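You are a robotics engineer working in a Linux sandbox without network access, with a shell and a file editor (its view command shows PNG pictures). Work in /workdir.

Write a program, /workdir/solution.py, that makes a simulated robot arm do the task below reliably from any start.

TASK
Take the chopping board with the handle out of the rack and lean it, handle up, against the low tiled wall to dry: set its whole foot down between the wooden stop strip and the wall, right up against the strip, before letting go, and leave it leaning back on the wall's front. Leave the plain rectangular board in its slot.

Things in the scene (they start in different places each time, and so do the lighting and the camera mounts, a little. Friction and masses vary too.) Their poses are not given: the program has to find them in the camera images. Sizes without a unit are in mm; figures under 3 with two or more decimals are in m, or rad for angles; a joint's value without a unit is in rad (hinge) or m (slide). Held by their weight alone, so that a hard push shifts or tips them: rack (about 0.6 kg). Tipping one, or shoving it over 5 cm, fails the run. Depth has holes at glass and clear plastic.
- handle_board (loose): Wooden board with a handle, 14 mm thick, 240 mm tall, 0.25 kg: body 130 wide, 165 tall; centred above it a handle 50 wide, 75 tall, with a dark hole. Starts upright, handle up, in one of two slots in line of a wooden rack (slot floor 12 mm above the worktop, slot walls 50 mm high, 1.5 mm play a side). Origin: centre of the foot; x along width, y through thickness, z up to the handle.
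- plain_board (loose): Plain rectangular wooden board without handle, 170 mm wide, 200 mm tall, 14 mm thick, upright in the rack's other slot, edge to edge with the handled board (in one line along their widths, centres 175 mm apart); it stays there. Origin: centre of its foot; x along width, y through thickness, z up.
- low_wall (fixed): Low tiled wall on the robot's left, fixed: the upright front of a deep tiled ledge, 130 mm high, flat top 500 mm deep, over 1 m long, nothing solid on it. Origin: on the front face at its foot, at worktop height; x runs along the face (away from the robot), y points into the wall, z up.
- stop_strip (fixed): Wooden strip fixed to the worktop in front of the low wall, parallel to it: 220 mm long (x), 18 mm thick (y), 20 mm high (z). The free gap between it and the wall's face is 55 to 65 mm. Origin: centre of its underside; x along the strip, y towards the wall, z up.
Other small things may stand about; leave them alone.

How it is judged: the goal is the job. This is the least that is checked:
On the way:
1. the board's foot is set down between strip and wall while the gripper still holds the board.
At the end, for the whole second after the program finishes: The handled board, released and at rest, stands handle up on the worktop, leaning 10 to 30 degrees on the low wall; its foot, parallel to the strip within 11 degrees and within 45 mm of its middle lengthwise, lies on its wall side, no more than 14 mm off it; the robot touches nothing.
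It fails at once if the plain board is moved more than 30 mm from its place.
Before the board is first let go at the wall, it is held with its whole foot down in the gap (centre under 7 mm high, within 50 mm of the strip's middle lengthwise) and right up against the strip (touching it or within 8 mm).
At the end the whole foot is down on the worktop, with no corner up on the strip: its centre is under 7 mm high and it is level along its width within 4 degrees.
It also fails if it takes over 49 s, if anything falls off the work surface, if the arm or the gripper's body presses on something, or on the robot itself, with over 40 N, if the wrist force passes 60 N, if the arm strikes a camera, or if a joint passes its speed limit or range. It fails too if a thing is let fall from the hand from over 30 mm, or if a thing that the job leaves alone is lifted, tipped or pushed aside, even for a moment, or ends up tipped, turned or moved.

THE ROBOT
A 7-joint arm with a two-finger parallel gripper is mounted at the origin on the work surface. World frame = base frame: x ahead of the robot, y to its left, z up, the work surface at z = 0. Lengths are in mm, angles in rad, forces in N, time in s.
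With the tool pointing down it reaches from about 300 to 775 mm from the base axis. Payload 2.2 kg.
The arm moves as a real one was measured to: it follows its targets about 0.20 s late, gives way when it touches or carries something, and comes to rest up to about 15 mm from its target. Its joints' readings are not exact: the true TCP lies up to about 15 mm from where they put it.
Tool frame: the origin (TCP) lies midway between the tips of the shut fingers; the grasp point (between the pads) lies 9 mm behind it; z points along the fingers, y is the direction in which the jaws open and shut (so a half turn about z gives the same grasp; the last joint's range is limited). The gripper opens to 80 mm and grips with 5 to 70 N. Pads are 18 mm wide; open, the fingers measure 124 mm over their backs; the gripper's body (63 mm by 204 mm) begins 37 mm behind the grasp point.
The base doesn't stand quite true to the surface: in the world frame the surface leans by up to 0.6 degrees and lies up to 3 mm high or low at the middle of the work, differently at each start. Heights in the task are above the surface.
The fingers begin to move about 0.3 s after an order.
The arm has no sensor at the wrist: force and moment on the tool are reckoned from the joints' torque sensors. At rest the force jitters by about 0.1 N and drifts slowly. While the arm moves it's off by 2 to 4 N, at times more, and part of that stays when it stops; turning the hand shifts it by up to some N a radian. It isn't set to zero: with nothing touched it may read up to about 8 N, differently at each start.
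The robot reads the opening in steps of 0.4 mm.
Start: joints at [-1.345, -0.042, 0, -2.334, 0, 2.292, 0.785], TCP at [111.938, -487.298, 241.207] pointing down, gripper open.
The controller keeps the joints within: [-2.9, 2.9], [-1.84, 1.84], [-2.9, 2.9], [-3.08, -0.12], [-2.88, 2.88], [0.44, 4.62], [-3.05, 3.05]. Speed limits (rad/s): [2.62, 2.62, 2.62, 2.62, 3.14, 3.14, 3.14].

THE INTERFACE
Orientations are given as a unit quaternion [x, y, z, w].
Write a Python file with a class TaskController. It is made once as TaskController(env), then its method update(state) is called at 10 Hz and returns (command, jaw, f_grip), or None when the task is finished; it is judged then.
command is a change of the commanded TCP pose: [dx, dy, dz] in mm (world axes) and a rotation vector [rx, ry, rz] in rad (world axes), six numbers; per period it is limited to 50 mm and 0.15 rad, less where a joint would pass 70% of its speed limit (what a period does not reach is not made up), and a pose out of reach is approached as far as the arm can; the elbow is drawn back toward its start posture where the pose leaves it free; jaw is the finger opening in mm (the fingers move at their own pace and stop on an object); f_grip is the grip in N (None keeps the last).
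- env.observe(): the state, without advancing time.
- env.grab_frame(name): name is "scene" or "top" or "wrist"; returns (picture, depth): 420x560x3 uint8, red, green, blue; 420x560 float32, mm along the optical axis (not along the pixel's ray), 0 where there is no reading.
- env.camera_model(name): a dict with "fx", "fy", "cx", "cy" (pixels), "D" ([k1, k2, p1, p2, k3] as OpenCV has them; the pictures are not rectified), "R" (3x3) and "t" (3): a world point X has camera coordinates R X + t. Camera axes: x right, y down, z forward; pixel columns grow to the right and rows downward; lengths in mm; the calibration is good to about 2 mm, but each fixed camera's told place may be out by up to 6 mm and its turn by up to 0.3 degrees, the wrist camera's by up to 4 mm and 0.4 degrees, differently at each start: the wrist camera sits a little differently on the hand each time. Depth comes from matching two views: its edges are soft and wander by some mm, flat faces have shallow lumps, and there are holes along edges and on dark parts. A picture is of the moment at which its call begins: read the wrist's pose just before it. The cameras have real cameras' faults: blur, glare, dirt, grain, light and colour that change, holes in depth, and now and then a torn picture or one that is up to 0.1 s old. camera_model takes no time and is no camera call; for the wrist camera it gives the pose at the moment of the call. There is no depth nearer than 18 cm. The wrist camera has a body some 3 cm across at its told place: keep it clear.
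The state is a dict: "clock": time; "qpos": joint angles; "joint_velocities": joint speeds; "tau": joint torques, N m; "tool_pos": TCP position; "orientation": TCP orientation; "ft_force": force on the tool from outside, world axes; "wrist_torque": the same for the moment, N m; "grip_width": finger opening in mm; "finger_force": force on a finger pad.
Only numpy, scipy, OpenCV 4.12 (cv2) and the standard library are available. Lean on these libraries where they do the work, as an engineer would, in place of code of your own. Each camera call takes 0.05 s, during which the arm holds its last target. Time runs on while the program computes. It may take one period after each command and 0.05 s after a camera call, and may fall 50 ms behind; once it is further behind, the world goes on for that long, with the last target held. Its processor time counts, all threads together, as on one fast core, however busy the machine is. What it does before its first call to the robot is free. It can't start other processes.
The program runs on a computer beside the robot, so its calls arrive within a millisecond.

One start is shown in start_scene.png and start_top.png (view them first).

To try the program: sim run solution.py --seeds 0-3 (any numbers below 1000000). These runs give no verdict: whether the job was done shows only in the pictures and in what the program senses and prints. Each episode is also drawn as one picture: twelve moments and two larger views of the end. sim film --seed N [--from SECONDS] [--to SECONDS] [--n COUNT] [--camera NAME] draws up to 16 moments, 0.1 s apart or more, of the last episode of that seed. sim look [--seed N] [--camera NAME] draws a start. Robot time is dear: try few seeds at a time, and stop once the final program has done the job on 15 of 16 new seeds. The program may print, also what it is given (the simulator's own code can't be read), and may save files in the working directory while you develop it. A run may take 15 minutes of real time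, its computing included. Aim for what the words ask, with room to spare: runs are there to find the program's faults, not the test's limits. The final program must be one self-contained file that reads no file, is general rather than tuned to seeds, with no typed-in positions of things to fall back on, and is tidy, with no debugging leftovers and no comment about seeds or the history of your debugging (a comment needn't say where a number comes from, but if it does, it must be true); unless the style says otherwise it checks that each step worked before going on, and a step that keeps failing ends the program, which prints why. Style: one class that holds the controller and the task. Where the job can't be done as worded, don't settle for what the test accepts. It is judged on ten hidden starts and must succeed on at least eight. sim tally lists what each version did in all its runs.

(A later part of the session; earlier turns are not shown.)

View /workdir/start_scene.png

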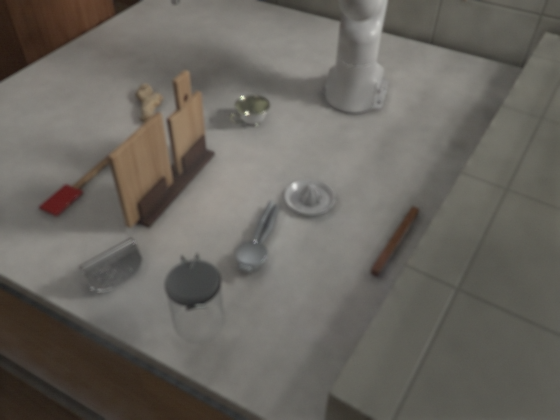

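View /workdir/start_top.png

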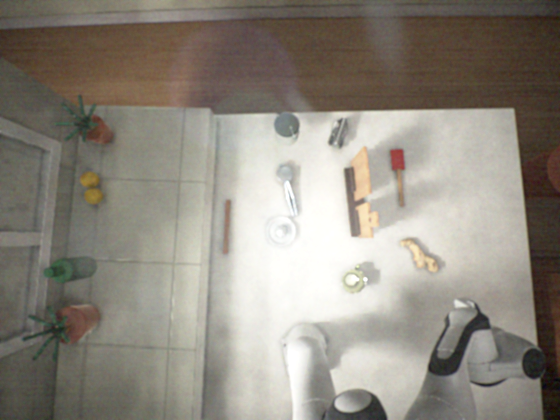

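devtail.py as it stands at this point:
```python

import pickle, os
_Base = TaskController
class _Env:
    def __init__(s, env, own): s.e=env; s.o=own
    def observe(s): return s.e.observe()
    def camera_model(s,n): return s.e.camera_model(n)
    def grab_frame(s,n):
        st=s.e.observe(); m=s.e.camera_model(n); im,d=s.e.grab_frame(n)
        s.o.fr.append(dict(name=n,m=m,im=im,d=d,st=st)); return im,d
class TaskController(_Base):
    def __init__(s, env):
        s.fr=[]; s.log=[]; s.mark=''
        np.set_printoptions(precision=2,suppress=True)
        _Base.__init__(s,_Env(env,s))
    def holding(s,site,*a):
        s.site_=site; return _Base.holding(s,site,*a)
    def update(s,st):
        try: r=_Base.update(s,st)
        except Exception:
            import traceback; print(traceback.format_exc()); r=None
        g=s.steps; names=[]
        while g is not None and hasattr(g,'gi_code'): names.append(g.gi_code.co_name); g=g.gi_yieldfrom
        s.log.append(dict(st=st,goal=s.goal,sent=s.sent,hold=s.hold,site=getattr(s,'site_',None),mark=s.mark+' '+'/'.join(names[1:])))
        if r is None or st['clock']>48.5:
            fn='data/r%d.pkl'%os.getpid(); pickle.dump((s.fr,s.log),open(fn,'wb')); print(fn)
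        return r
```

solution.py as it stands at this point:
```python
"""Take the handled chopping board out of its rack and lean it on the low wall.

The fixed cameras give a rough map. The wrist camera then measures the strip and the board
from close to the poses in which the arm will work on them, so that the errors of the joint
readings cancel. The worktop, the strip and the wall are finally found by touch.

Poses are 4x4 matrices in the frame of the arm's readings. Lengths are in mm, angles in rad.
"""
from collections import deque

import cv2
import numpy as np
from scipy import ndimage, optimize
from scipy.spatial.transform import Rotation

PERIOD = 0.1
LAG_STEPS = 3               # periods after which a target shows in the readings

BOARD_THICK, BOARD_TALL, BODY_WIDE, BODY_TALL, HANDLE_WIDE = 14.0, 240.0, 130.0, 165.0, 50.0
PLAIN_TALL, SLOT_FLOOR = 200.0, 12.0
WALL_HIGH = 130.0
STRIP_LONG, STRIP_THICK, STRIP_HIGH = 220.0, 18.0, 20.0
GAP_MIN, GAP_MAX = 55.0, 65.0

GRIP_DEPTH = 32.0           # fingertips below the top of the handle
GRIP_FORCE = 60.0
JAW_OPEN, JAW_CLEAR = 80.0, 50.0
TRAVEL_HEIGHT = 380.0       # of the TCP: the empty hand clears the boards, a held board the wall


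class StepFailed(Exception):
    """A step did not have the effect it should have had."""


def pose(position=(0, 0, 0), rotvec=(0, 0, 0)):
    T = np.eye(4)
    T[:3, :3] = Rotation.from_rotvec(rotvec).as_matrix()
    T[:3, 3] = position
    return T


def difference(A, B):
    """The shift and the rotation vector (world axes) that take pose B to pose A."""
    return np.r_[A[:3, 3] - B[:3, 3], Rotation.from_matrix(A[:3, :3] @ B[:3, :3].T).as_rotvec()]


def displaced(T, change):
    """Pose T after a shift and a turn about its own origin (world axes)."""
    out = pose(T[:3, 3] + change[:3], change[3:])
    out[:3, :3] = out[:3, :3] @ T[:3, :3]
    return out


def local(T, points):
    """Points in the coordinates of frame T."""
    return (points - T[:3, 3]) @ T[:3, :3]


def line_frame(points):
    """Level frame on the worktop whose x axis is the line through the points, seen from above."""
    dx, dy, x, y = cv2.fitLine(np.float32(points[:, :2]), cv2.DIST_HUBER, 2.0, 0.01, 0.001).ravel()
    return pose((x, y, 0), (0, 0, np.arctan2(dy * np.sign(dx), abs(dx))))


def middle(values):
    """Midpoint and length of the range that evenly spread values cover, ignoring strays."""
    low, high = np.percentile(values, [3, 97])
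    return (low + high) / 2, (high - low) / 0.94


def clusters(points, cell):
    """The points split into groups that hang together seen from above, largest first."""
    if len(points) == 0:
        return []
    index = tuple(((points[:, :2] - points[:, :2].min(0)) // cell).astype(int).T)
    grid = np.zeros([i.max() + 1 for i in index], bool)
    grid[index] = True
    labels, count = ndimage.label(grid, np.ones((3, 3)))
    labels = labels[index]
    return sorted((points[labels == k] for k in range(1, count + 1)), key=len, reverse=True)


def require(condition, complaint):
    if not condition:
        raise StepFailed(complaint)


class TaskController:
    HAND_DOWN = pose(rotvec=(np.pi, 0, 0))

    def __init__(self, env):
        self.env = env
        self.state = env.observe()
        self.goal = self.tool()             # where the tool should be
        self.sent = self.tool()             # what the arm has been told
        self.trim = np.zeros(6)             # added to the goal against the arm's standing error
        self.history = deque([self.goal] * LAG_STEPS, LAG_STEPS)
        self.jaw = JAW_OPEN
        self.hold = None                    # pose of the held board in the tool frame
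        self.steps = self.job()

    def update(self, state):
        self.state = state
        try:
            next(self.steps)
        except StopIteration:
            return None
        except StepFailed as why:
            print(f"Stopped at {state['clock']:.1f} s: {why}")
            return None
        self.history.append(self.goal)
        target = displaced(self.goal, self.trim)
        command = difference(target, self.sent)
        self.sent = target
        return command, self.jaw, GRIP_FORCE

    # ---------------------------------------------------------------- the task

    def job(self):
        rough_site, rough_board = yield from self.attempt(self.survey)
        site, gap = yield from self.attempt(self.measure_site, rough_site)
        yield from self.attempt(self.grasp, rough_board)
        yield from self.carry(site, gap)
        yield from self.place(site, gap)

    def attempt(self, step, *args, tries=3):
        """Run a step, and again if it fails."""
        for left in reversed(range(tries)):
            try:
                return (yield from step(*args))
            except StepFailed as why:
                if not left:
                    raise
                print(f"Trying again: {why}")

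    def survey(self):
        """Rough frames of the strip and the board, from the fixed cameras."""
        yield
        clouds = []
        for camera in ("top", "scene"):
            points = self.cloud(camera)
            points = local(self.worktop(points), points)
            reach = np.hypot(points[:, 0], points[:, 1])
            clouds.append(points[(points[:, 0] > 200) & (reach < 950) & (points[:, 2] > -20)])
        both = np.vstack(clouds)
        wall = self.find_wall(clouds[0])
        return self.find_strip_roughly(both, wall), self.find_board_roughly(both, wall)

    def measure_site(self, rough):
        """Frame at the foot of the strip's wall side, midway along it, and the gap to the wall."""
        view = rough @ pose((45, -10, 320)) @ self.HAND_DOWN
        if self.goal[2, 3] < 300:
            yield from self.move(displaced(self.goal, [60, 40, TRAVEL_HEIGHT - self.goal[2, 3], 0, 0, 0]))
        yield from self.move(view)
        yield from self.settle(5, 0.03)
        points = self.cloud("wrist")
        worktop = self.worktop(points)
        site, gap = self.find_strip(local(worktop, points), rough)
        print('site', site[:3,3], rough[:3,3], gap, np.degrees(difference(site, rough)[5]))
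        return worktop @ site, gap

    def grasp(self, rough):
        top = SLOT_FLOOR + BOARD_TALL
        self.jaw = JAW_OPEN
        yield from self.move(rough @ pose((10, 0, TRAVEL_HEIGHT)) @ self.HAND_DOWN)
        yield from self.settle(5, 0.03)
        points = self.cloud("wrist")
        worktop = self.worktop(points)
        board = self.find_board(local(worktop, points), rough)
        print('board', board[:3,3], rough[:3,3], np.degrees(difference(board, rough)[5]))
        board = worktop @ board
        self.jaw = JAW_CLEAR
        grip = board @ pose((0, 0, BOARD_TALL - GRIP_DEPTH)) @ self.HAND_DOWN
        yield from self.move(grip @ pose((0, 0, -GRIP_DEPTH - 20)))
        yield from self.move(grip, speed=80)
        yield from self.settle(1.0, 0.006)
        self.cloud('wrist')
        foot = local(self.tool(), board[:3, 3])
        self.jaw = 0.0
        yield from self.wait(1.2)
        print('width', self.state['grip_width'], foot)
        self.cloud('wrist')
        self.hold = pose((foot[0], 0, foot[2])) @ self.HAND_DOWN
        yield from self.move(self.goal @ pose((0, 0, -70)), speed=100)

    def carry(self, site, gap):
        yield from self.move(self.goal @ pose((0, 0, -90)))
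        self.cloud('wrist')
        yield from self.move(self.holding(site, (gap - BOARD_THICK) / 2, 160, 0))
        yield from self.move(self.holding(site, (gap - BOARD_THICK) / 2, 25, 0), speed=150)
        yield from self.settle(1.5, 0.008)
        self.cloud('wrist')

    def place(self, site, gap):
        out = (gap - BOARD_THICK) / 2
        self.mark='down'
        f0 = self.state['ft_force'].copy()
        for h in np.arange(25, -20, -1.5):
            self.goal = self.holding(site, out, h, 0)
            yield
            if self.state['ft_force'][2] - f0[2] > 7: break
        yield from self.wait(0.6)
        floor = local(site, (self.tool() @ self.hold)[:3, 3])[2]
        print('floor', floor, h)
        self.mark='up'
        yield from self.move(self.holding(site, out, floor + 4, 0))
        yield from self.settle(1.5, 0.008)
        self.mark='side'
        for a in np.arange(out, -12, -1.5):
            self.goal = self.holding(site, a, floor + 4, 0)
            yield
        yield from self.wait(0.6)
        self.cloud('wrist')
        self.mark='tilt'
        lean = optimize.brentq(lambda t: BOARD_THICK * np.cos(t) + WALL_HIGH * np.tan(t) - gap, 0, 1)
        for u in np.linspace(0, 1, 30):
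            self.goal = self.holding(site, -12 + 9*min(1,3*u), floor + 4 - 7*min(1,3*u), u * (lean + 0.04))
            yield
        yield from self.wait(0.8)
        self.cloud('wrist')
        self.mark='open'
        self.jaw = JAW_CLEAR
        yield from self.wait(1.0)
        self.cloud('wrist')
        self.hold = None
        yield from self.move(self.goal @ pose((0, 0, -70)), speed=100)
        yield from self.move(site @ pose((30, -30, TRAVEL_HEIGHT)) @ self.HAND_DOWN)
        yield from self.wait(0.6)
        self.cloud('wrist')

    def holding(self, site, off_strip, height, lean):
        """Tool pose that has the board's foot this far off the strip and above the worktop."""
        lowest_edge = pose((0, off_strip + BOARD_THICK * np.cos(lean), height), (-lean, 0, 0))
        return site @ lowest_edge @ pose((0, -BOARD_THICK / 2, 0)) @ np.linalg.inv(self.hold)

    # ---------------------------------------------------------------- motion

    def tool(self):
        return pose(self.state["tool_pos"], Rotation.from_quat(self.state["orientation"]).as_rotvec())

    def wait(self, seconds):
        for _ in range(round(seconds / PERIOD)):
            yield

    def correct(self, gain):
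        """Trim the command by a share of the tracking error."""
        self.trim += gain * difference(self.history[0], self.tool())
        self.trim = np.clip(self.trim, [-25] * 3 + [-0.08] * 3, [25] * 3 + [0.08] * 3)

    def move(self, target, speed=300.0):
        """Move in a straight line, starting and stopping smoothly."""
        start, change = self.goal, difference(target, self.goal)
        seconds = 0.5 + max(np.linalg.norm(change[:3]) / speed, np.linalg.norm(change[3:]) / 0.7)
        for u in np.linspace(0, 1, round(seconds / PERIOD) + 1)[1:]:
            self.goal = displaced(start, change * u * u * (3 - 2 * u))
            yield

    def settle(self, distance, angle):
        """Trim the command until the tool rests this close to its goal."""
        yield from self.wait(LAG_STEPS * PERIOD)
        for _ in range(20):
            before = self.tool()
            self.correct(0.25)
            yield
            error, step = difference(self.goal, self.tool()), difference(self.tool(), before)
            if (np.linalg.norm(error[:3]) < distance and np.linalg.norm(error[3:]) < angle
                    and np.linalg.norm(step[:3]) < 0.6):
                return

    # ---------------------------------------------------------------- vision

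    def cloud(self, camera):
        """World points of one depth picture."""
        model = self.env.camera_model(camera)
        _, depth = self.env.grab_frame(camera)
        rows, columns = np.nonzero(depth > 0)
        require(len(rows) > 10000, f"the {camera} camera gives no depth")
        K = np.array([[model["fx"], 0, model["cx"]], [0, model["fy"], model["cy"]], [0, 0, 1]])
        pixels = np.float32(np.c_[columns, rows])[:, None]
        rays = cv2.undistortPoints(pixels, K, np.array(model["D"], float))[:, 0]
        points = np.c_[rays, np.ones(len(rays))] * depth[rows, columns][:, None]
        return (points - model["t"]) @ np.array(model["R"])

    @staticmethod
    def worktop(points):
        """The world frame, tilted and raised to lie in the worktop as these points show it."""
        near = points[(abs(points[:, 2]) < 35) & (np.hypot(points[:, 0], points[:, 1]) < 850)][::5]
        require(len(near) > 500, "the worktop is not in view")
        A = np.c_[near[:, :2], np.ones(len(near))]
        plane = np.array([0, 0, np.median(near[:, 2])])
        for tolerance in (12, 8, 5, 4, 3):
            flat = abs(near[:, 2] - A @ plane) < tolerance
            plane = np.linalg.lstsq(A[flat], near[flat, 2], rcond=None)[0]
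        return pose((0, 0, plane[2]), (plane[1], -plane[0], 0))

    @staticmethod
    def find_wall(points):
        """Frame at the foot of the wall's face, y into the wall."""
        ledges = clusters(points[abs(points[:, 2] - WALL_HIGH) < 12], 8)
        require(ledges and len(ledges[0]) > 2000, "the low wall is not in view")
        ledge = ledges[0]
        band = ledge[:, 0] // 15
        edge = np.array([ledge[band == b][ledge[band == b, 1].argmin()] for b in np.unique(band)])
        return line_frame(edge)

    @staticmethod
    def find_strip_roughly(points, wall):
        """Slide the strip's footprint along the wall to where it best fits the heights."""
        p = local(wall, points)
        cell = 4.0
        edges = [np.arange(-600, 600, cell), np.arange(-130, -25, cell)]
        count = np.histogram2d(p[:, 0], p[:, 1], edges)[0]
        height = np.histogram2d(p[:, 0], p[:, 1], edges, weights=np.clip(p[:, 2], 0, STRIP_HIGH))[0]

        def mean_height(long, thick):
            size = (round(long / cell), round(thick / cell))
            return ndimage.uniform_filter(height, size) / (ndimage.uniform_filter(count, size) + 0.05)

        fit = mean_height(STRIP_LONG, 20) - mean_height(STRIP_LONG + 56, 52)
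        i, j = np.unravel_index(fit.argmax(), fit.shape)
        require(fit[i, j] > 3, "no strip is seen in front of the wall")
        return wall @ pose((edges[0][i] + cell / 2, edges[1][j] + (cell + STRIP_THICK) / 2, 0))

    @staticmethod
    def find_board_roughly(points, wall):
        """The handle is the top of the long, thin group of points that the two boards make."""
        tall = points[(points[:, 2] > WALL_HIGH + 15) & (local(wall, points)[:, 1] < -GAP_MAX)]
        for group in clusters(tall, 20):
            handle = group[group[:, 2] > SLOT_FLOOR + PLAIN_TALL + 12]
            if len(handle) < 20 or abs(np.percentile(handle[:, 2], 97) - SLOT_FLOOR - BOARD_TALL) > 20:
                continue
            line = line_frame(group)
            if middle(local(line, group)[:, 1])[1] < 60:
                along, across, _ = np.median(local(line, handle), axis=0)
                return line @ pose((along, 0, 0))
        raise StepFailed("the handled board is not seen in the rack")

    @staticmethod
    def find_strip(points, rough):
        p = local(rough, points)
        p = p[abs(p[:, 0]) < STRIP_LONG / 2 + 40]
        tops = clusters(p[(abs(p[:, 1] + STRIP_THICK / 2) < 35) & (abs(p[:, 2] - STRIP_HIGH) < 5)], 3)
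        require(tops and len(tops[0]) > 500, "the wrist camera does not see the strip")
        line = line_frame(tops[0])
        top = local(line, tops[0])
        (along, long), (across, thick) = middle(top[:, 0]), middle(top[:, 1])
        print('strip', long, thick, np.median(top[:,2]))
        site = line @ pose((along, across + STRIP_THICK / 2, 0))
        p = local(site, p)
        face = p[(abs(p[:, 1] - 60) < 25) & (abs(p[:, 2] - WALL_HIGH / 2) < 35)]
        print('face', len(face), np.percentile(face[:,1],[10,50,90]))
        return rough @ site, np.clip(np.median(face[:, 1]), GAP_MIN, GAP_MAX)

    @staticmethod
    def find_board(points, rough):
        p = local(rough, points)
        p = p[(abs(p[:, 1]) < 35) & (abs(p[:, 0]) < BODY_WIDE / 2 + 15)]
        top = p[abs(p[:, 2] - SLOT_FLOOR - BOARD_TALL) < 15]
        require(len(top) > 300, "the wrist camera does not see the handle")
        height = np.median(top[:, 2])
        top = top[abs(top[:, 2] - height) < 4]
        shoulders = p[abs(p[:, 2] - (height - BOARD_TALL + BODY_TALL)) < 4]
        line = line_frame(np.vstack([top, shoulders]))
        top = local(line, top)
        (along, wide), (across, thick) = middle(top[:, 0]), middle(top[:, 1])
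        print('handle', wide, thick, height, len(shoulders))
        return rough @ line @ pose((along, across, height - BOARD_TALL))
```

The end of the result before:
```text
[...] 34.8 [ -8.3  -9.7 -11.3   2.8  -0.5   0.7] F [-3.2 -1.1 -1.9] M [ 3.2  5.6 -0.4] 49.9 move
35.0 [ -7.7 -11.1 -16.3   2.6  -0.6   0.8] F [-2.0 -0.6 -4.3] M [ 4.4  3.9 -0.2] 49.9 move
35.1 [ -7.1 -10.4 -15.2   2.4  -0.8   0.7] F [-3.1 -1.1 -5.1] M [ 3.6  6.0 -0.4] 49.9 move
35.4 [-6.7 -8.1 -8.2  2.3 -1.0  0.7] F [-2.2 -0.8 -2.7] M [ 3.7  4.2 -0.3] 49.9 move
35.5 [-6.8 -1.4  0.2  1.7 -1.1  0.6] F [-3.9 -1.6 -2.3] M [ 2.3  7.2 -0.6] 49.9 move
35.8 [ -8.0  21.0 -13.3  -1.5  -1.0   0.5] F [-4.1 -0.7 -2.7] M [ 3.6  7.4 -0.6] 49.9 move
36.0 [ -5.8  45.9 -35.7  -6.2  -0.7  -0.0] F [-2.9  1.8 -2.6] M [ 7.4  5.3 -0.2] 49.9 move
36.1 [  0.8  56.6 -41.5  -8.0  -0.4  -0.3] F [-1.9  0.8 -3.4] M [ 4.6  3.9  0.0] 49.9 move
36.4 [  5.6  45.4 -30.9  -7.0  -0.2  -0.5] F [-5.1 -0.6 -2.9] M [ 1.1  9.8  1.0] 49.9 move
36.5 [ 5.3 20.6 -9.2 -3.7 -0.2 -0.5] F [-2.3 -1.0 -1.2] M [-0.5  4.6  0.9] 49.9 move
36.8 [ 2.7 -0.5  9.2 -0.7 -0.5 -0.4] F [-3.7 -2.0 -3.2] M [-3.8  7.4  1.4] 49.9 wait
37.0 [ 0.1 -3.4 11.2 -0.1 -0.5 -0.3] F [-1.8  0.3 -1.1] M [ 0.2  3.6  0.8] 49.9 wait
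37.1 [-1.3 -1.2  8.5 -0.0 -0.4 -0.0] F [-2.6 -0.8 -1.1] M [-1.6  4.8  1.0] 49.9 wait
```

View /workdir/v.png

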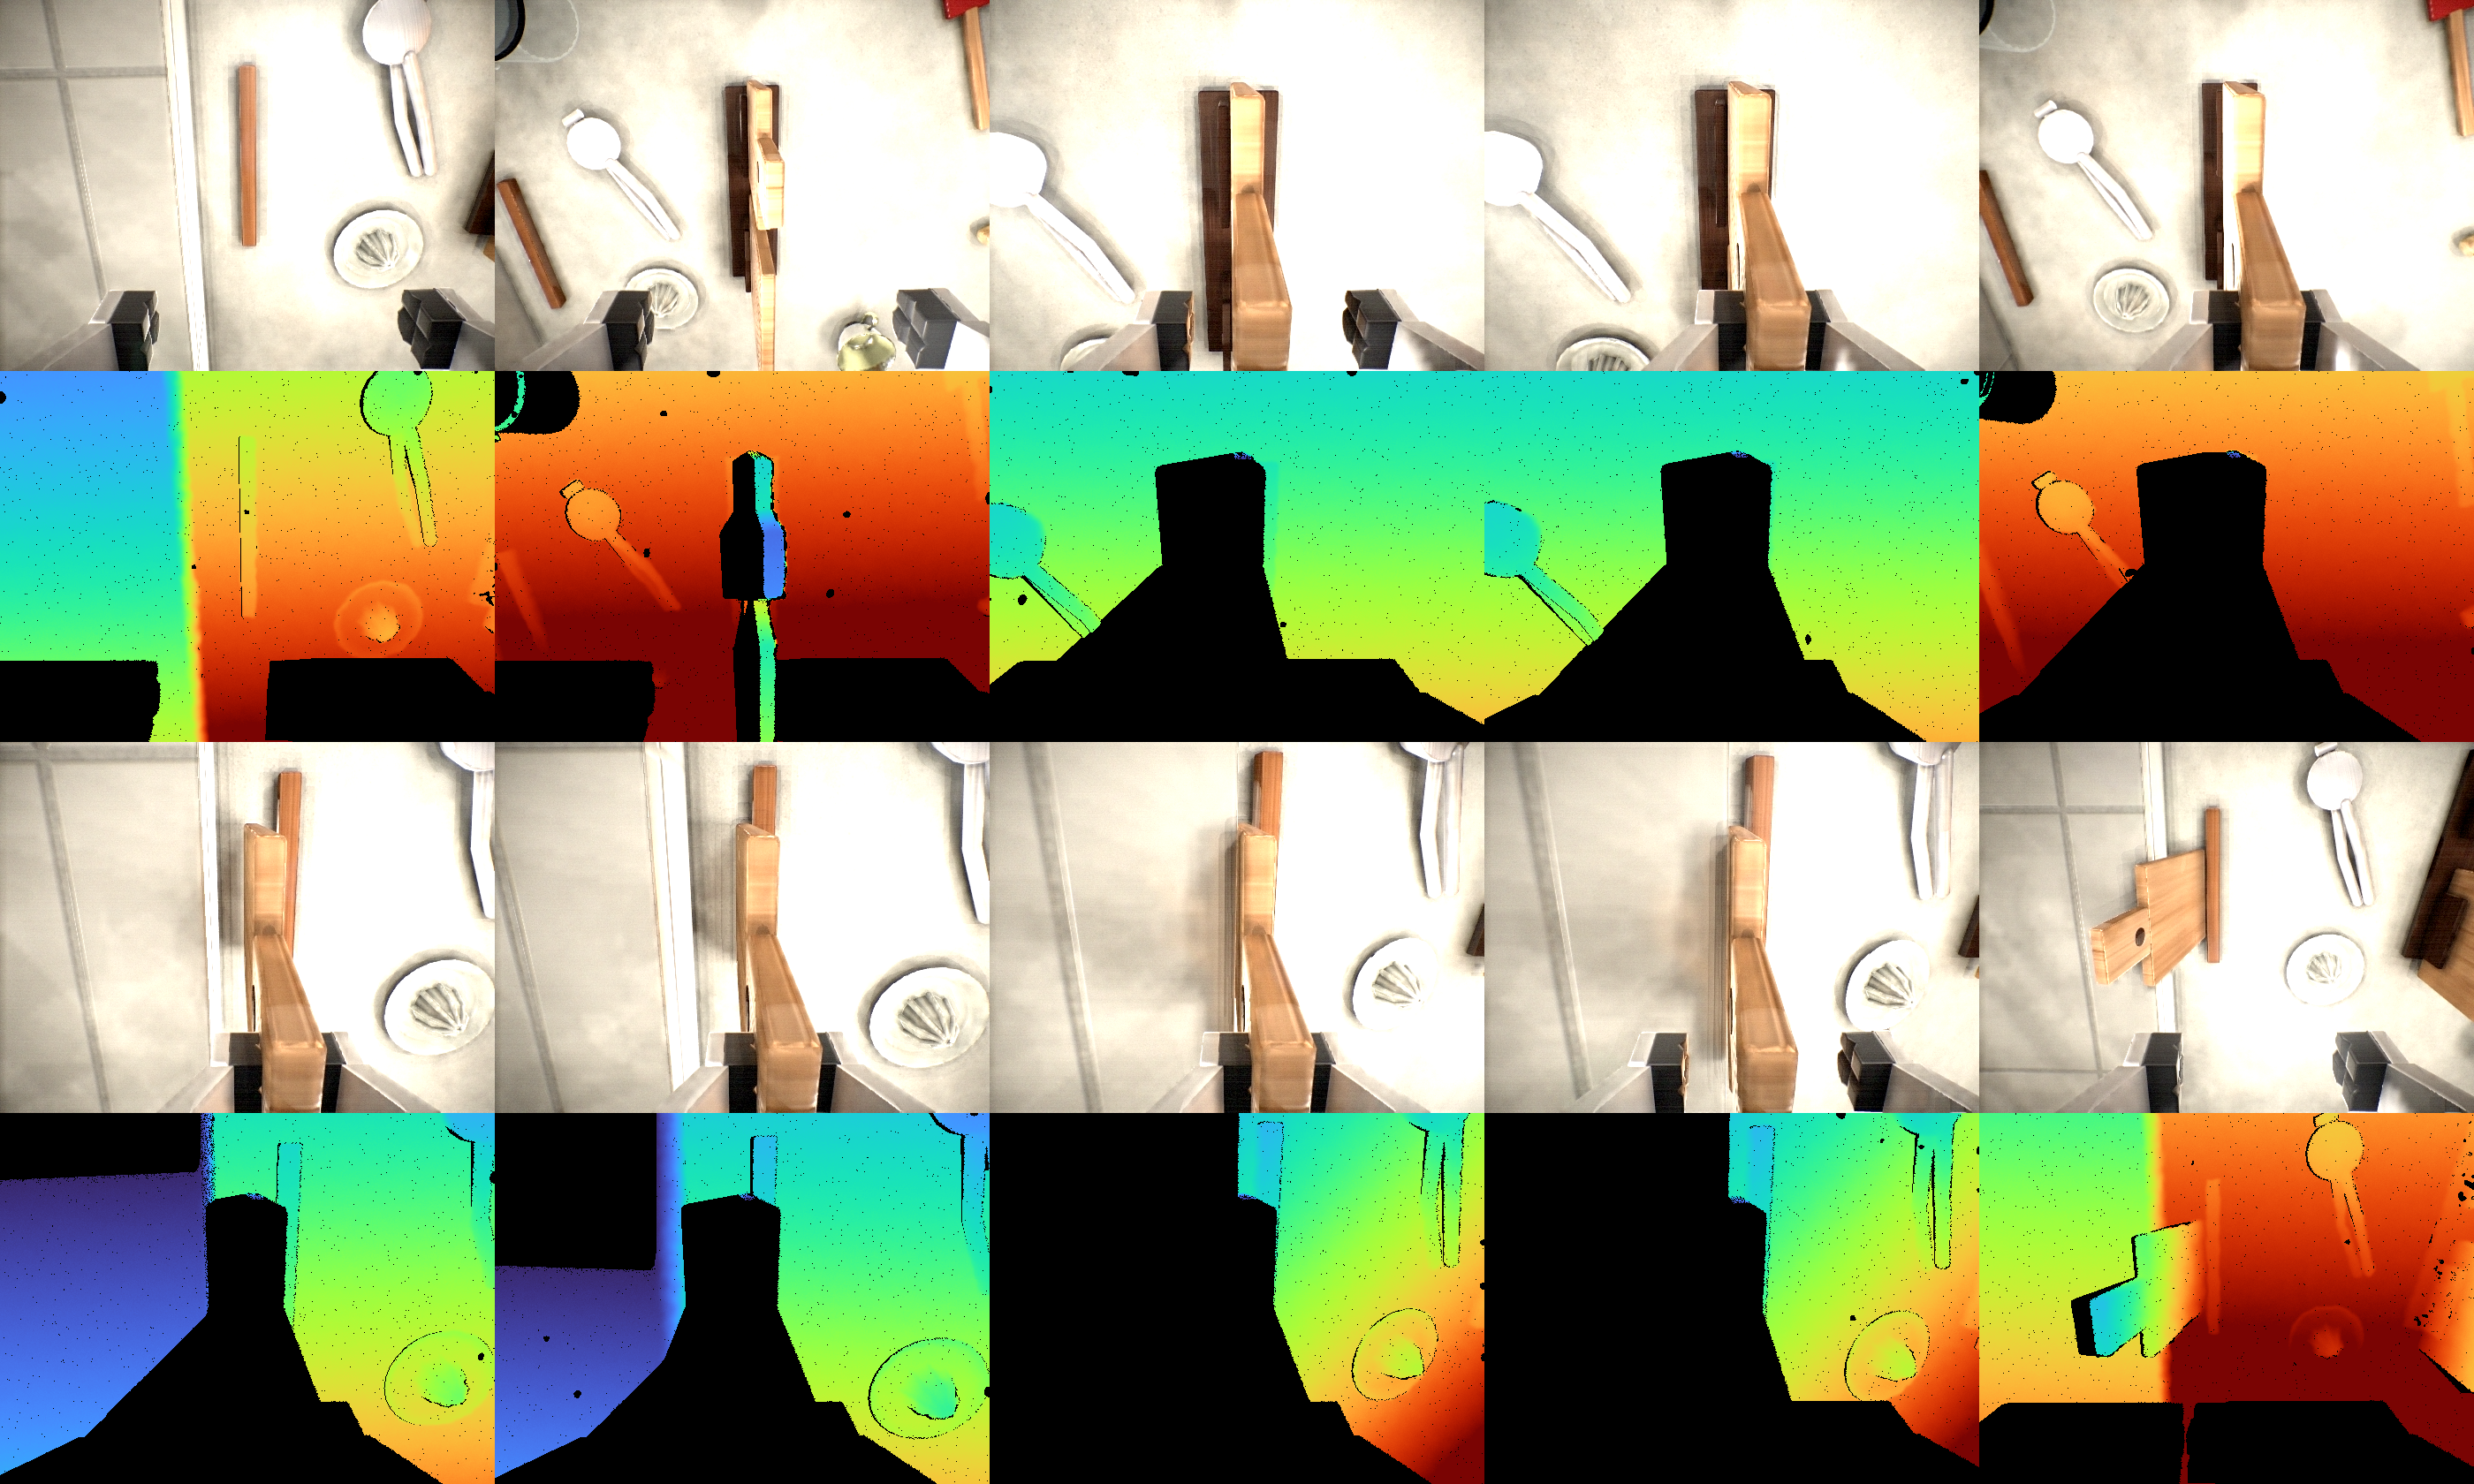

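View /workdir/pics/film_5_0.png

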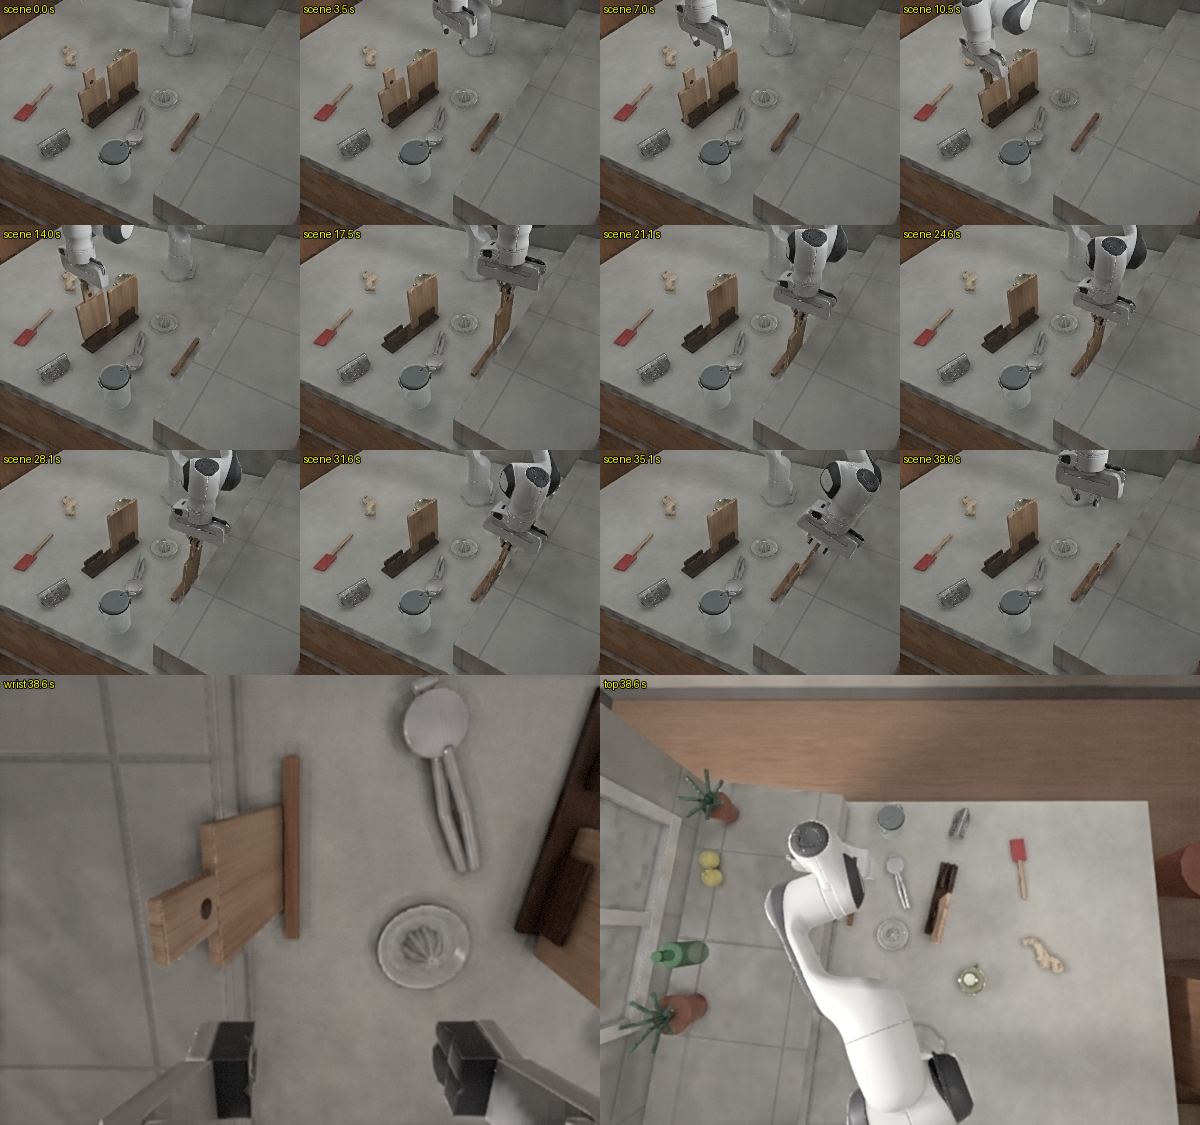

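```bash
cd /workdir; python3 - <<'E'
s=open('solution.py').read()
head=s[:s.index('class TaskController')]
vision=s[s.index('    # ---------------------------------------------------------------- vision'):s.index('    @staticmethod\n    def find_strip(points')]
head=head.replace('''GRIP_DEPTH = 32.0           # fingertips below the top of the handle
GRIP_FORCE = 60.0
JAW_OPEN, JAW_CLEAR = 80.0, 50.0
TRAVEL_HEIGHT = 380.0       # of the TCP: the empty hand clears the boards, a held board the wall
''','''GRIP_DEPTH = 30.0           # fingertips below the top of the handle
GRIP_FORCE = 70.0
JAW_OPEN = 60.0
TRAVEL_HEIGHT = 370.0       # of the TCP: the empty hand clears the boards, a held board the wall
HOVER_HEIGHT = 9.0          # of the foot: off the worktop, but below the top of the strip
PRELOAD = 12.0              # the arm is soft: a goal this far inside a surface presses a few N

OFF_STRIP, HEIGHT, LEAN = range(3)      # the coordinates of the board's stance in the gap
HAND_DOWN = np.diag([1.0, -1.0, -1.0, 1.0])
TRIM_LIMIT = np.array([25, 25, 25, 0.08, 0.08, 0.08])
TRIM_TURN_ONLY = np.array([0, 0, 0, 1, 1, 1])
''').replace("# periods after which a target shows in the readings","# periods after which a command shows in the readings")
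body='''class TaskController:
    """The job is a generator that sets a goal for the tool and yields once per period."""

    def __init__(self, env):
        self.env = env
        self.state = env.observe()
        self.goal = self.tool()
        self.trim = np.zeros(6)             # added to the goal against friction and sag
        self.sent = deque([self.goal] * LAG_STEPS, LAG_STEPS)       # the last commanded poses
        self.jaw = JAW_OPEN
        self.site = None                    # on the worktop, midway along the strip's wall side
        self.gap = None                     # between strip and wall
        self.hold = None                    # pose of the held board in the tool frame
        self.stance = None                  # goal for the board in the gap
        self.steps = self.job()

    def update(self, state):
        self.state = state
        try:
            next(self.steps)
        except StopIteration:
            return None
        except StepFailed as why:
            print(f"Stopped at {state['clock']:.1f} s: {why}")
            return None
        target = displaced(self.goal, self.trim)
        command = difference(target, self.sent[-1])
        self.sent.append(target)
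        return command, self.jaw, GRIP_FORCE

    # ---------------------------------------------------------------- the task

    def job(self):
        rough_site, rough_board = yield from self.attempt(self.survey)
        yield from self.move(displaced(self.goal, [60, 40, TRAVEL_HEIGHT - self.goal[2, 3], 0, 0, 0]))
        yield from self.attempt(self.measure_site, rough_site)
        yield from self.attempt(self.grasp, rough_board)
        yield from self.lift_out()
        corner = yield from self.attempt(self.set_down)
        yield from self.attempt(self.lean_back, corner)
        yield from self.let_go()
        yield from self.attempt(self.inspect)

    @staticmethod
    def attempt(step, *args, tries=3):
        """Run a step, and again if it fails. The step is told how often it has failed."""
        for failures in range(tries):
            try:
                return (yield from step(failures, *args))
            except StepFailed as why:
                if failures == tries - 1:
                    raise
                print(f"Trying again: {why}")

    def survey(self, failures):
        """Rough frames of the strip and of the board, from the fixed cameras."""
        yield from self.wait(0.3 * failures)
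        clouds = []
        for camera in ("top", "scene"):
            points = self.cloud(camera)
            points = local(self.worktop(points), points)
            reach = np.hypot(points[:, 0], points[:, 1])
            clouds.append(points[(points[:, 0] > 200) & (reach < 950) & (points[:, 2] > -20)])
        both = np.vstack(clouds)
        wall = self.find_wall(clouds[0])
        return self.find_strip_roughly(both, wall), self.find_board_roughly(both, wall)

    def measure_site(self, failures, rough):
        """Measure the strip and the wall with the wrist camera, from a new place after a failure."""
        points, worktop = yield from self.look(rough, (45, -10 - 20 * failures, 320 + 15 * failures))
        site, self.gap = self.find_strip(points, rough)
        self.site = worktop @ site

    def grasp(self, failures, rough):
        """Measure the board with the wrist camera and grip its handle from above."""
        if failures:
            yield from self.open_jaws()
            yield from self.move(self.goal @ pose((0, 0, min(0, self.goal[2, 3] - TRAVEL_HEIGHT))))
        points, worktop = yield from self.look(rough, (0, -10 - 12 * failures, TRAVEL_HEIGHT))
        board = worktop @ self.find_board(points, rough)
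        grip = board @ pose((0, 0, BOARD_TALL - GRIP_DEPTH)) @ HAND_DOWN
        yield from self.move(grip @ pose((0, 0, -GRIP_DEPTH - 20)))
        yield from self.move(grip, speed=100)
        yield from self.settle(1.5, 0.007)
        along, across, depth = local(self.tool(), board[:3, 3])
        require(abs(along) < 12 and abs(across) < 8 and abs(depth - BOARD_TALL + GRIP_DEPTH) < 8,
                "the fingers do not get round the handle")
        self.jaw = 0.0
        yield from self.wait(1.0)
        require(self.gripping(), "the fingers did not close on the handle")
        self.hold = pose((along, 0, depth)) @ HAND_DOWN

    def lift_out(self):
        """Straight up out of the slot, then higher and sideways, away from the plain board."""
        yield from self.move(self.goal @ pose((0, 0, -70)), speed=120)
        yield from self.move(self.goal @ pose((0, -40, -80)))
        require(self.gripping(), "the board did not come out of the rack")

    def set_down(self, failures):
        """Lower the upright board into the gap, then feel for the strip and for the worktop.

        Returns the stance in which the foot touches both.
        """
        clear = (self.gap - BOARD_THICK) / 2
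        if failures:
            yield from self.shift([clear, 40, 0], 1.0)
        else:
            yield from self.move(self.holding([clear, WALL_HIGH + 30, 0]))
        yield from self.move(self.holding([clear, 40, 0]), speed=200)
        self.stance = np.array([clear - 5, HOVER_HEIGHT, 0])
        yield from self.move(self.holding(self.stance), speed=80)
        yield from self.settle(3, 0.01)
        require(self.gripping(), "the board was lost on the way to the wall")
        require(self.read_stance()[HEIGHT] < STRIP_HIGH - 5, "the foot does not go down into the gap")
        yield from self.feel(OFF_STRIP, 2.5, "strip")
        yield from self.feel(HEIGHT, 4.0, "worktop")
        return self.read_stance()

    def lean_back(self, failures, corner):
        """Tip the board on to the wall, with its foot pressed into the corner at the strip."""
        lean = optimize.brentq(
            lambda a: BOARD_THICK * np.cos(a) + WALL_HIGH * np.tan(a) - self.gap, 0, 1)
        press = PRELOAD + 4 + 5 * failures
        pressed = [corner[OFF_STRIP] - press, corner[HEIGHT] - press, lean + 0.015]
        yield from self.shift(pressed, 1.0 if failures else 2.5, TRIM_TURN_ONLY)
        yield from self.wait(0.6)
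        error = self.read_stance() - [corner[OFF_STRIP], corner[HEIGHT], lean]
        print('lean', error*[1,1,57.3], corner*[1,1,57.3], self.gap)
        require(self.gripping(), "the board slipped out of the fingers")
        require(error[OFF_STRIP] < 3.5, "the foot has come away from the strip")
        require(error[HEIGHT] < 3.0, "the foot has come off the worktop")
        require(abs(error[LEAN]) < 0.05, "the board does not reach the wall")

    def let_go(self):
        """Ease off so that the arm does not spring, open, and draw back along the handle."""
        yield from self.shift(self.read_stance() - [4, 5, 0], 0.4)
        yield from self.wait(0.2)
        yield from self.open_jaws()
        yield from self.move(self.goal @ pose((0, 0, -GRIP_DEPTH - 45)), speed=120)

    def inspect(self, failures):
        """Check with the wrist camera how the board stands."""
        points, worktop = yield from self.look(self.site, (30, -50 - 20 * failures, 340))
        p = local(np.linalg.inv(worktop) @ self.site, points)
        face = p[(abs(p[:, 0]) < STRIP_LONG / 2) & (p[:, 2] > 35) & (p[:, 2] < 110)
                 & (p[:, 1] > -10) & (p[:, 1] < self.gap - 12)]
        require(len(face) > 300, "the board is not seen in the gap")
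        along = middle(face[:, 0])[0]
        face = face[abs(face[:, 0] - along) < BODY_WIDE / 2 - 15]
        A = np.c_[face[:, 0] - along, face[:, 2], np.ones(len(face))]
        skew, slope, offset = np.linalg.lstsq(A, face[:, 1], rcond=None)[0]
        lean = np.arctan(slope)
        off_strip = offset + slope * BOARD_THICK * np.sin(lean)
        lean, skew = np.degrees([lean, np.arctan(skew)])
        found = (f"the board leans {lean:.1f} deg, its foot {off_strip:.1f} mm off the strip, "
                 f"{along:.0f} mm from its middle and turned {skew:.1f} deg")
        require(10 < lean < 30 and abs(off_strip) < 10 and abs(along) < 45 and abs(skew) < 11, found)
        print(f"Done: {found}")

    # ---------------------------------------------------------------- the held board

    def gripping(self):
        return abs(self.state["grip_width"] - BOARD_THICK) < 3

    def holding(self, stance):
        """Tool pose for a stance: foot's front edge off the strip, back edge's height, lean."""
        off_strip, height, lean = stance
        back_edge = pose((0, off_strip + BOARD_THICK * np.cos(lean), height), (-lean, 0, 0))
        return self.site @ back_edge @ pose((0, -BOARD_THICK / 2, 0)) @ np.linalg.inv(self.hold)

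    def read_stance(self):
        """The board's stance according to the arm's readings."""
        board = np.linalg.inv(self.site) @ self.tool() @ self.hold
        foot, to_back = board[:3, 3], board[:3, 1] * BOARD_THICK / 2
        return np.array([(foot - to_back)[1], (foot + to_back)[2], np.arctan2(board[1, 2], board[2, 2])])

    def shift(self, stance, seconds, trimmed=0):
        """Take the board smoothly to another stance, trimming only the axes given."""
        start = self.stance
        for u in ease(seconds):
            self.stance = start + u * (stance - start)
            self.goal = self.holding(self.stance)
            self.correct(0.2 * trimmed)
            yield

    def feel(self, axis, force, name):
        """Bring one coordinate of the stance down until the foot stands still against a force."""
        normal = self.site[:3, 1 + axis]
        unloaded = self.state["ft_force"] @ normal
        places, loads = deque(maxlen=4), deque(maxlen=2)
        while self.stance[axis] > -35:
            self.stance[axis] -= 2.0
            self.goal = self.holding(self.stance)
            self.correct(0.2 * TRIM_TURN_ONLY)
            yield
            places.append(self.read_stance()[axis])
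            loads.append(self.state["ft_force"] @ normal - unloaded)
            behind = places[-1] - self.stance[axis]
            if behind > PRELOAD and np.ptp(places) < 2 and np.mean(loads) > force:
                print(name, places[-1], behind, loads[-1])
                require(abs(places[-1]) < 12, f"the foot is stopped {places[-1]:.0f} mm from the {name}")
                return
        raise StepFailed(f"the foot does not meet the {name}")

    # ---------------------------------------------------------------- motion

    def tool(self):
        return pose(self.state["tool_pos"], Rotation.from_quat(self.state["orientation"]).as_rotvec())

    @staticmethod
    def wait(seconds):
        for _ in range(round(seconds / PERIOD)):
            yield

    def open_jaws(self):
        self.jaw = JAW_OPEN
        for _ in self.wait(2.0):
            if self.state["grip_width"] > JAW_OPEN - 5:
                return
            yield
        raise StepFailed("the fingers do not open")

    def correct(self, gain):
        """Draw the trim towards the amount by which the tool falls short of its commands."""
        shortfall = difference(self.sent[0], self.tool())
        self.trim = np.clip(self.trim + gain * (shortfall - self.trim), -TRIM_LIMIT, TRIM_LIMIT)

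    def move(self, target, speed=350.0):
        """Move in a straight line, starting and stopping smoothly."""
        start, change = self.goal, difference(target, self.goal)
        for u in ease(0.5 + max(np.linalg.norm(change[:3]) / speed, np.linalg.norm(change[3:]) / 0.7)):
            self.goal = displaced(start, u * change)
            self.correct(0.15)
            yield

    def settle(self, distance, angle):
        """Give the tool up to 1.5 s to come to rest this close to its goal."""
        for _ in self.wait(1.5):
            before = self.tool()
            self.correct(0.3)
            yield
            error, step = difference(self.goal, self.tool()), difference(self.tool(), before)
            if (np.linalg.norm(error[:3]) < distance and np.linalg.norm(error[3:]) < angle
                    and np.linalg.norm(step[:3]) < 0.6 and np.linalg.norm(step[3:]) < 0.002):
                return

'''
vision=vision.replace('''    def cloud(self, camera):''','''    def look(self, frame, position):
        """Point the hand down at a position in a frame and take a wrist picture.

        Returns its points in the frame of the worktop as it shows there, and that frame.
        """
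        yield from self.move(frame @ pose(position) @ HAND_DOWN)
        yield from self.settle(8, 0.03)
        points = self.cloud("wrist")
        worktop = self.worktop(points)
        return local(worktop, points), worktop

    def cloud(self, camera):''').replace('''                along, across, _ = np.median(local(line, handle), axis=0)
                return line @ pose((along, 0, 0))''','''                return line @ pose((np.median(local(line, handle)[:, 0]), 0, 0))''')
tail='''    @staticmethod
    def find_strip(points, rough):
        """The site's frame from the strip's top, and the gap from the wall's face."""
        p = local(rough, points)
        p = p[abs(p[:, 0]) < STRIP_LONG / 2 + 50]
        level = p[(abs(p[:, 1] + STRIP_THICK / 2) < 40) & (abs(p[:, 2] - STRIP_HIGH) < 4)]
        pieces = clusters(level, 3)
        require(pieces and len(pieces[0]) > 500, "the wrist camera does not see the strip")
        line = line_frame(level[abs(local(line_frame(pieces[0]), level)[:, 1]) < STRIP_THICK])
        top = local(line, level)
        top = top[abs(top[:, 1]) < STRIP_THICK]
        (along, long), (across, thick) = middle(top[:, 0]), middle(top[:, 1])
        print('strip', long, thick, along, across)
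        require(abs(long - STRIP_LONG) < 20 and abs(thick - STRIP_THICK) < 5,
                f"what should be the strip measures {long:.0f} by {thick:.0f} mm")
        site = line @ pose((along, across + STRIP_THICK / 2, 0))
        p = local(site, p)
        face = p[(p[:, 1] > GAP_MIN - 20) & (p[:, 1] < GAP_MAX + 20) & (abs(p[:, 2] - WALL_HIGH / 2) < 35)]
        require(len(face) > 200, "the wrist camera does not see the wall behind the strip")
        return rough @ site, np.clip(np.median(face[:, 1]), GAP_MIN, GAP_MAX)

    @staticmethod
    def find_board(points, rough):
        """The board's frame from the top of its handle and its shoulders."""
        p = local(rough, points)
        p = p[(abs(p[:, 1]) < 50) & (abs(p[:, 0]) < BODY_WIDE / 2 + 15)]
        top = p[abs(p[:, 2] - SLOT_FLOOR - BOARD_TALL) < 12]
        require(len(top) > 300, "the wrist camera does not see the handle")
        height = np.median(top[:, 2])
        top = top[abs(top[:, 2] - height) < 4]
        shoulders = p[abs(p[:, 2] - (height - BOARD_TALL + BODY_TALL)) < 4]
        require(len(shoulders) > 100, "the wrist camera does not see the board's shoulders")
        line = line_frame(np.vstack([top, shoulders]))
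        top = local(line, top)
        (along, wide), (across, thick) = middle(top[:, 0]), middle(top[:, 1])
        print('handle', wide, thick, height, len(shoulders), line[:2,3], np.degrees(np.arctan2(line[1,0],line[0,0])), rough[:2,3])
        require(abs(wide - HANDLE_WIDE) < 10 and abs(thick - BOARD_THICK) < 5,
                f"what should be the handle measures {wide:.0f} by {thick:.0f} mm")
        return rough @ line @ pose((along, across, height - BOARD_TALL))
'''
head=head.replace('''def line_frame(''','''def ease(seconds):
    """Progress from 0 to 1 in this time, one value per period, starting and stopping smoothly."""
    u = np.linspace(0, 1, round(seconds / PERIOD) + 1)[1:]
    return u * u * (3 - 2 * u)


def line_frame(''')
open('solution.py','w').write(head+body+vision+tail)
d=open('devtail.py').read()
d=d.replace('''    def holding(s,site,*a):
        s.site_=site; return _Base.holding(s,site,*a)
''','').replace("getattr(s,'site_',None)","s.site").replace("sent=s.sent","sent=s.sent[-1]")
open('devtail.py','w').write(d)
E
cat solution.py devtail.py > dev.py; sim run dev.py --seeds 2-4
```

```text
seed 2: ran (27.9 s)
  peaks (forces smoothed over 0.04 s; joint_speed as a share of its limit): {'wrist_N': 17.81, 'joint_speed': 0.36}
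  printed:
    strip 213.77560414040357 16.56428922569809 -7.529694569053959 -0.19894645096576546
    handle 46.660154183319406 12.578882906264631 251.5329784912595 978 [ 14.54 -27.06] 1.2499294205890936 [ 619.93 -143.16]
    strip -0.006762966419594285 13.205127559693892 6.09676928942498
    worktop 1.0368426674979885 14.03684266749799 4.775526207467042
    lean [-0.1   3.27  0.77] [-0.71  1.04 -0.45] 57.57621894777303
    Trying again: the foot has come off the worktop
    lean [-2.23  3.92  1.3 ] [-0.71  1.04 -0.45] 57.57621894777303
    Trying again: the foot has come off the worktop
    lean [-2.42  3.7   1.16] [-0.71  1.04 -0.45] 57.57621894777303
    Stopped at 26.6 s: the foot has come off the worktop
    data/r6915.pkl
seed 3: ran (29.4 s)
  peaks (forces smoothed over 0.04 s; joint_speed as a share of its limit): {'wrist_N': 18.5, 'joint_speed': 0.41}
  printed:
    strip 215.90754353583227 17.031964001307305 -8.212861508838671 -0.031842959425650186
    handle 46.75373431720422 12.208225201415235 251.6059502003251 935 [  7.18 -17.6 ] 1.9529465978716372 [442.3  -99.05]
    strip -1.4694769460740869 14.368725806636329 2.726366341035882
    worktop 1.0605758416143944 12.060575841614394 8.472273076770641
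    lean [0.57 4.06 0.86] [-2.19  1.06 -0.64] 60.32359449457917
    Trying again: the foot has come off the worktop
    lean [-1.29  4.67  1.3 ] [-2.19  1.06 -0.64] 60.32359449457917
    Trying again: the foot has come off the worktop
    lean [-1.58  4.45  1.19] [-2.19  1.06 -0.64] 60.32359449457917
    Stopped at 28.1 s: the foot has come off the worktop
    data/r6917.pkl
seed 4: ran (29.0 s)
  peaks (forces smoothed over 0.04 s; joint_speed as a share of its limit): {'wrist_N': 17.6, 'joint_speed': 0.38}
  printed:
    strip 214.49204219897533 16.532631012988205 -7.911744535398313 -0.07868392903483068
    handle 46.957915965961874 12.103574392166498 250.35533511574693 971 [ 13.65 -16.54] 0.6278657264228039 [ 483.68 -152.82]
    strip -0.22619894200660173 13.568099111768415 3.833253935152654
    worktop 0.060810951211011266 13.06081095121101 6.7805099146332655
    lean [-0.71  3.34  0.88] [-0.88  0.06 -0.7 ] 60.41140389244997
    Trying again: the foot has come off the worktop
    lean [-2.98  4.02  1.38] [-0.88  0.06 -0.7 ] 60.41140389244997
    Trying again: the foot has come off the worktop
    lean [-2.95  3.72  1.17] [-0.88  0.06 -0.7 ] 60.41140389244997
    Stopped at 27.7 s: the foot has come off the worktop
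    data/r6916.pkl
seed 2 drawn, picture: /workdir/pics/film_8_2.png
seed 3 drawn, picture: /workdir/pics/film_8_3.png
seed 4 drawn, picture: /workdir/pics/film_8_4.png
3 run
```

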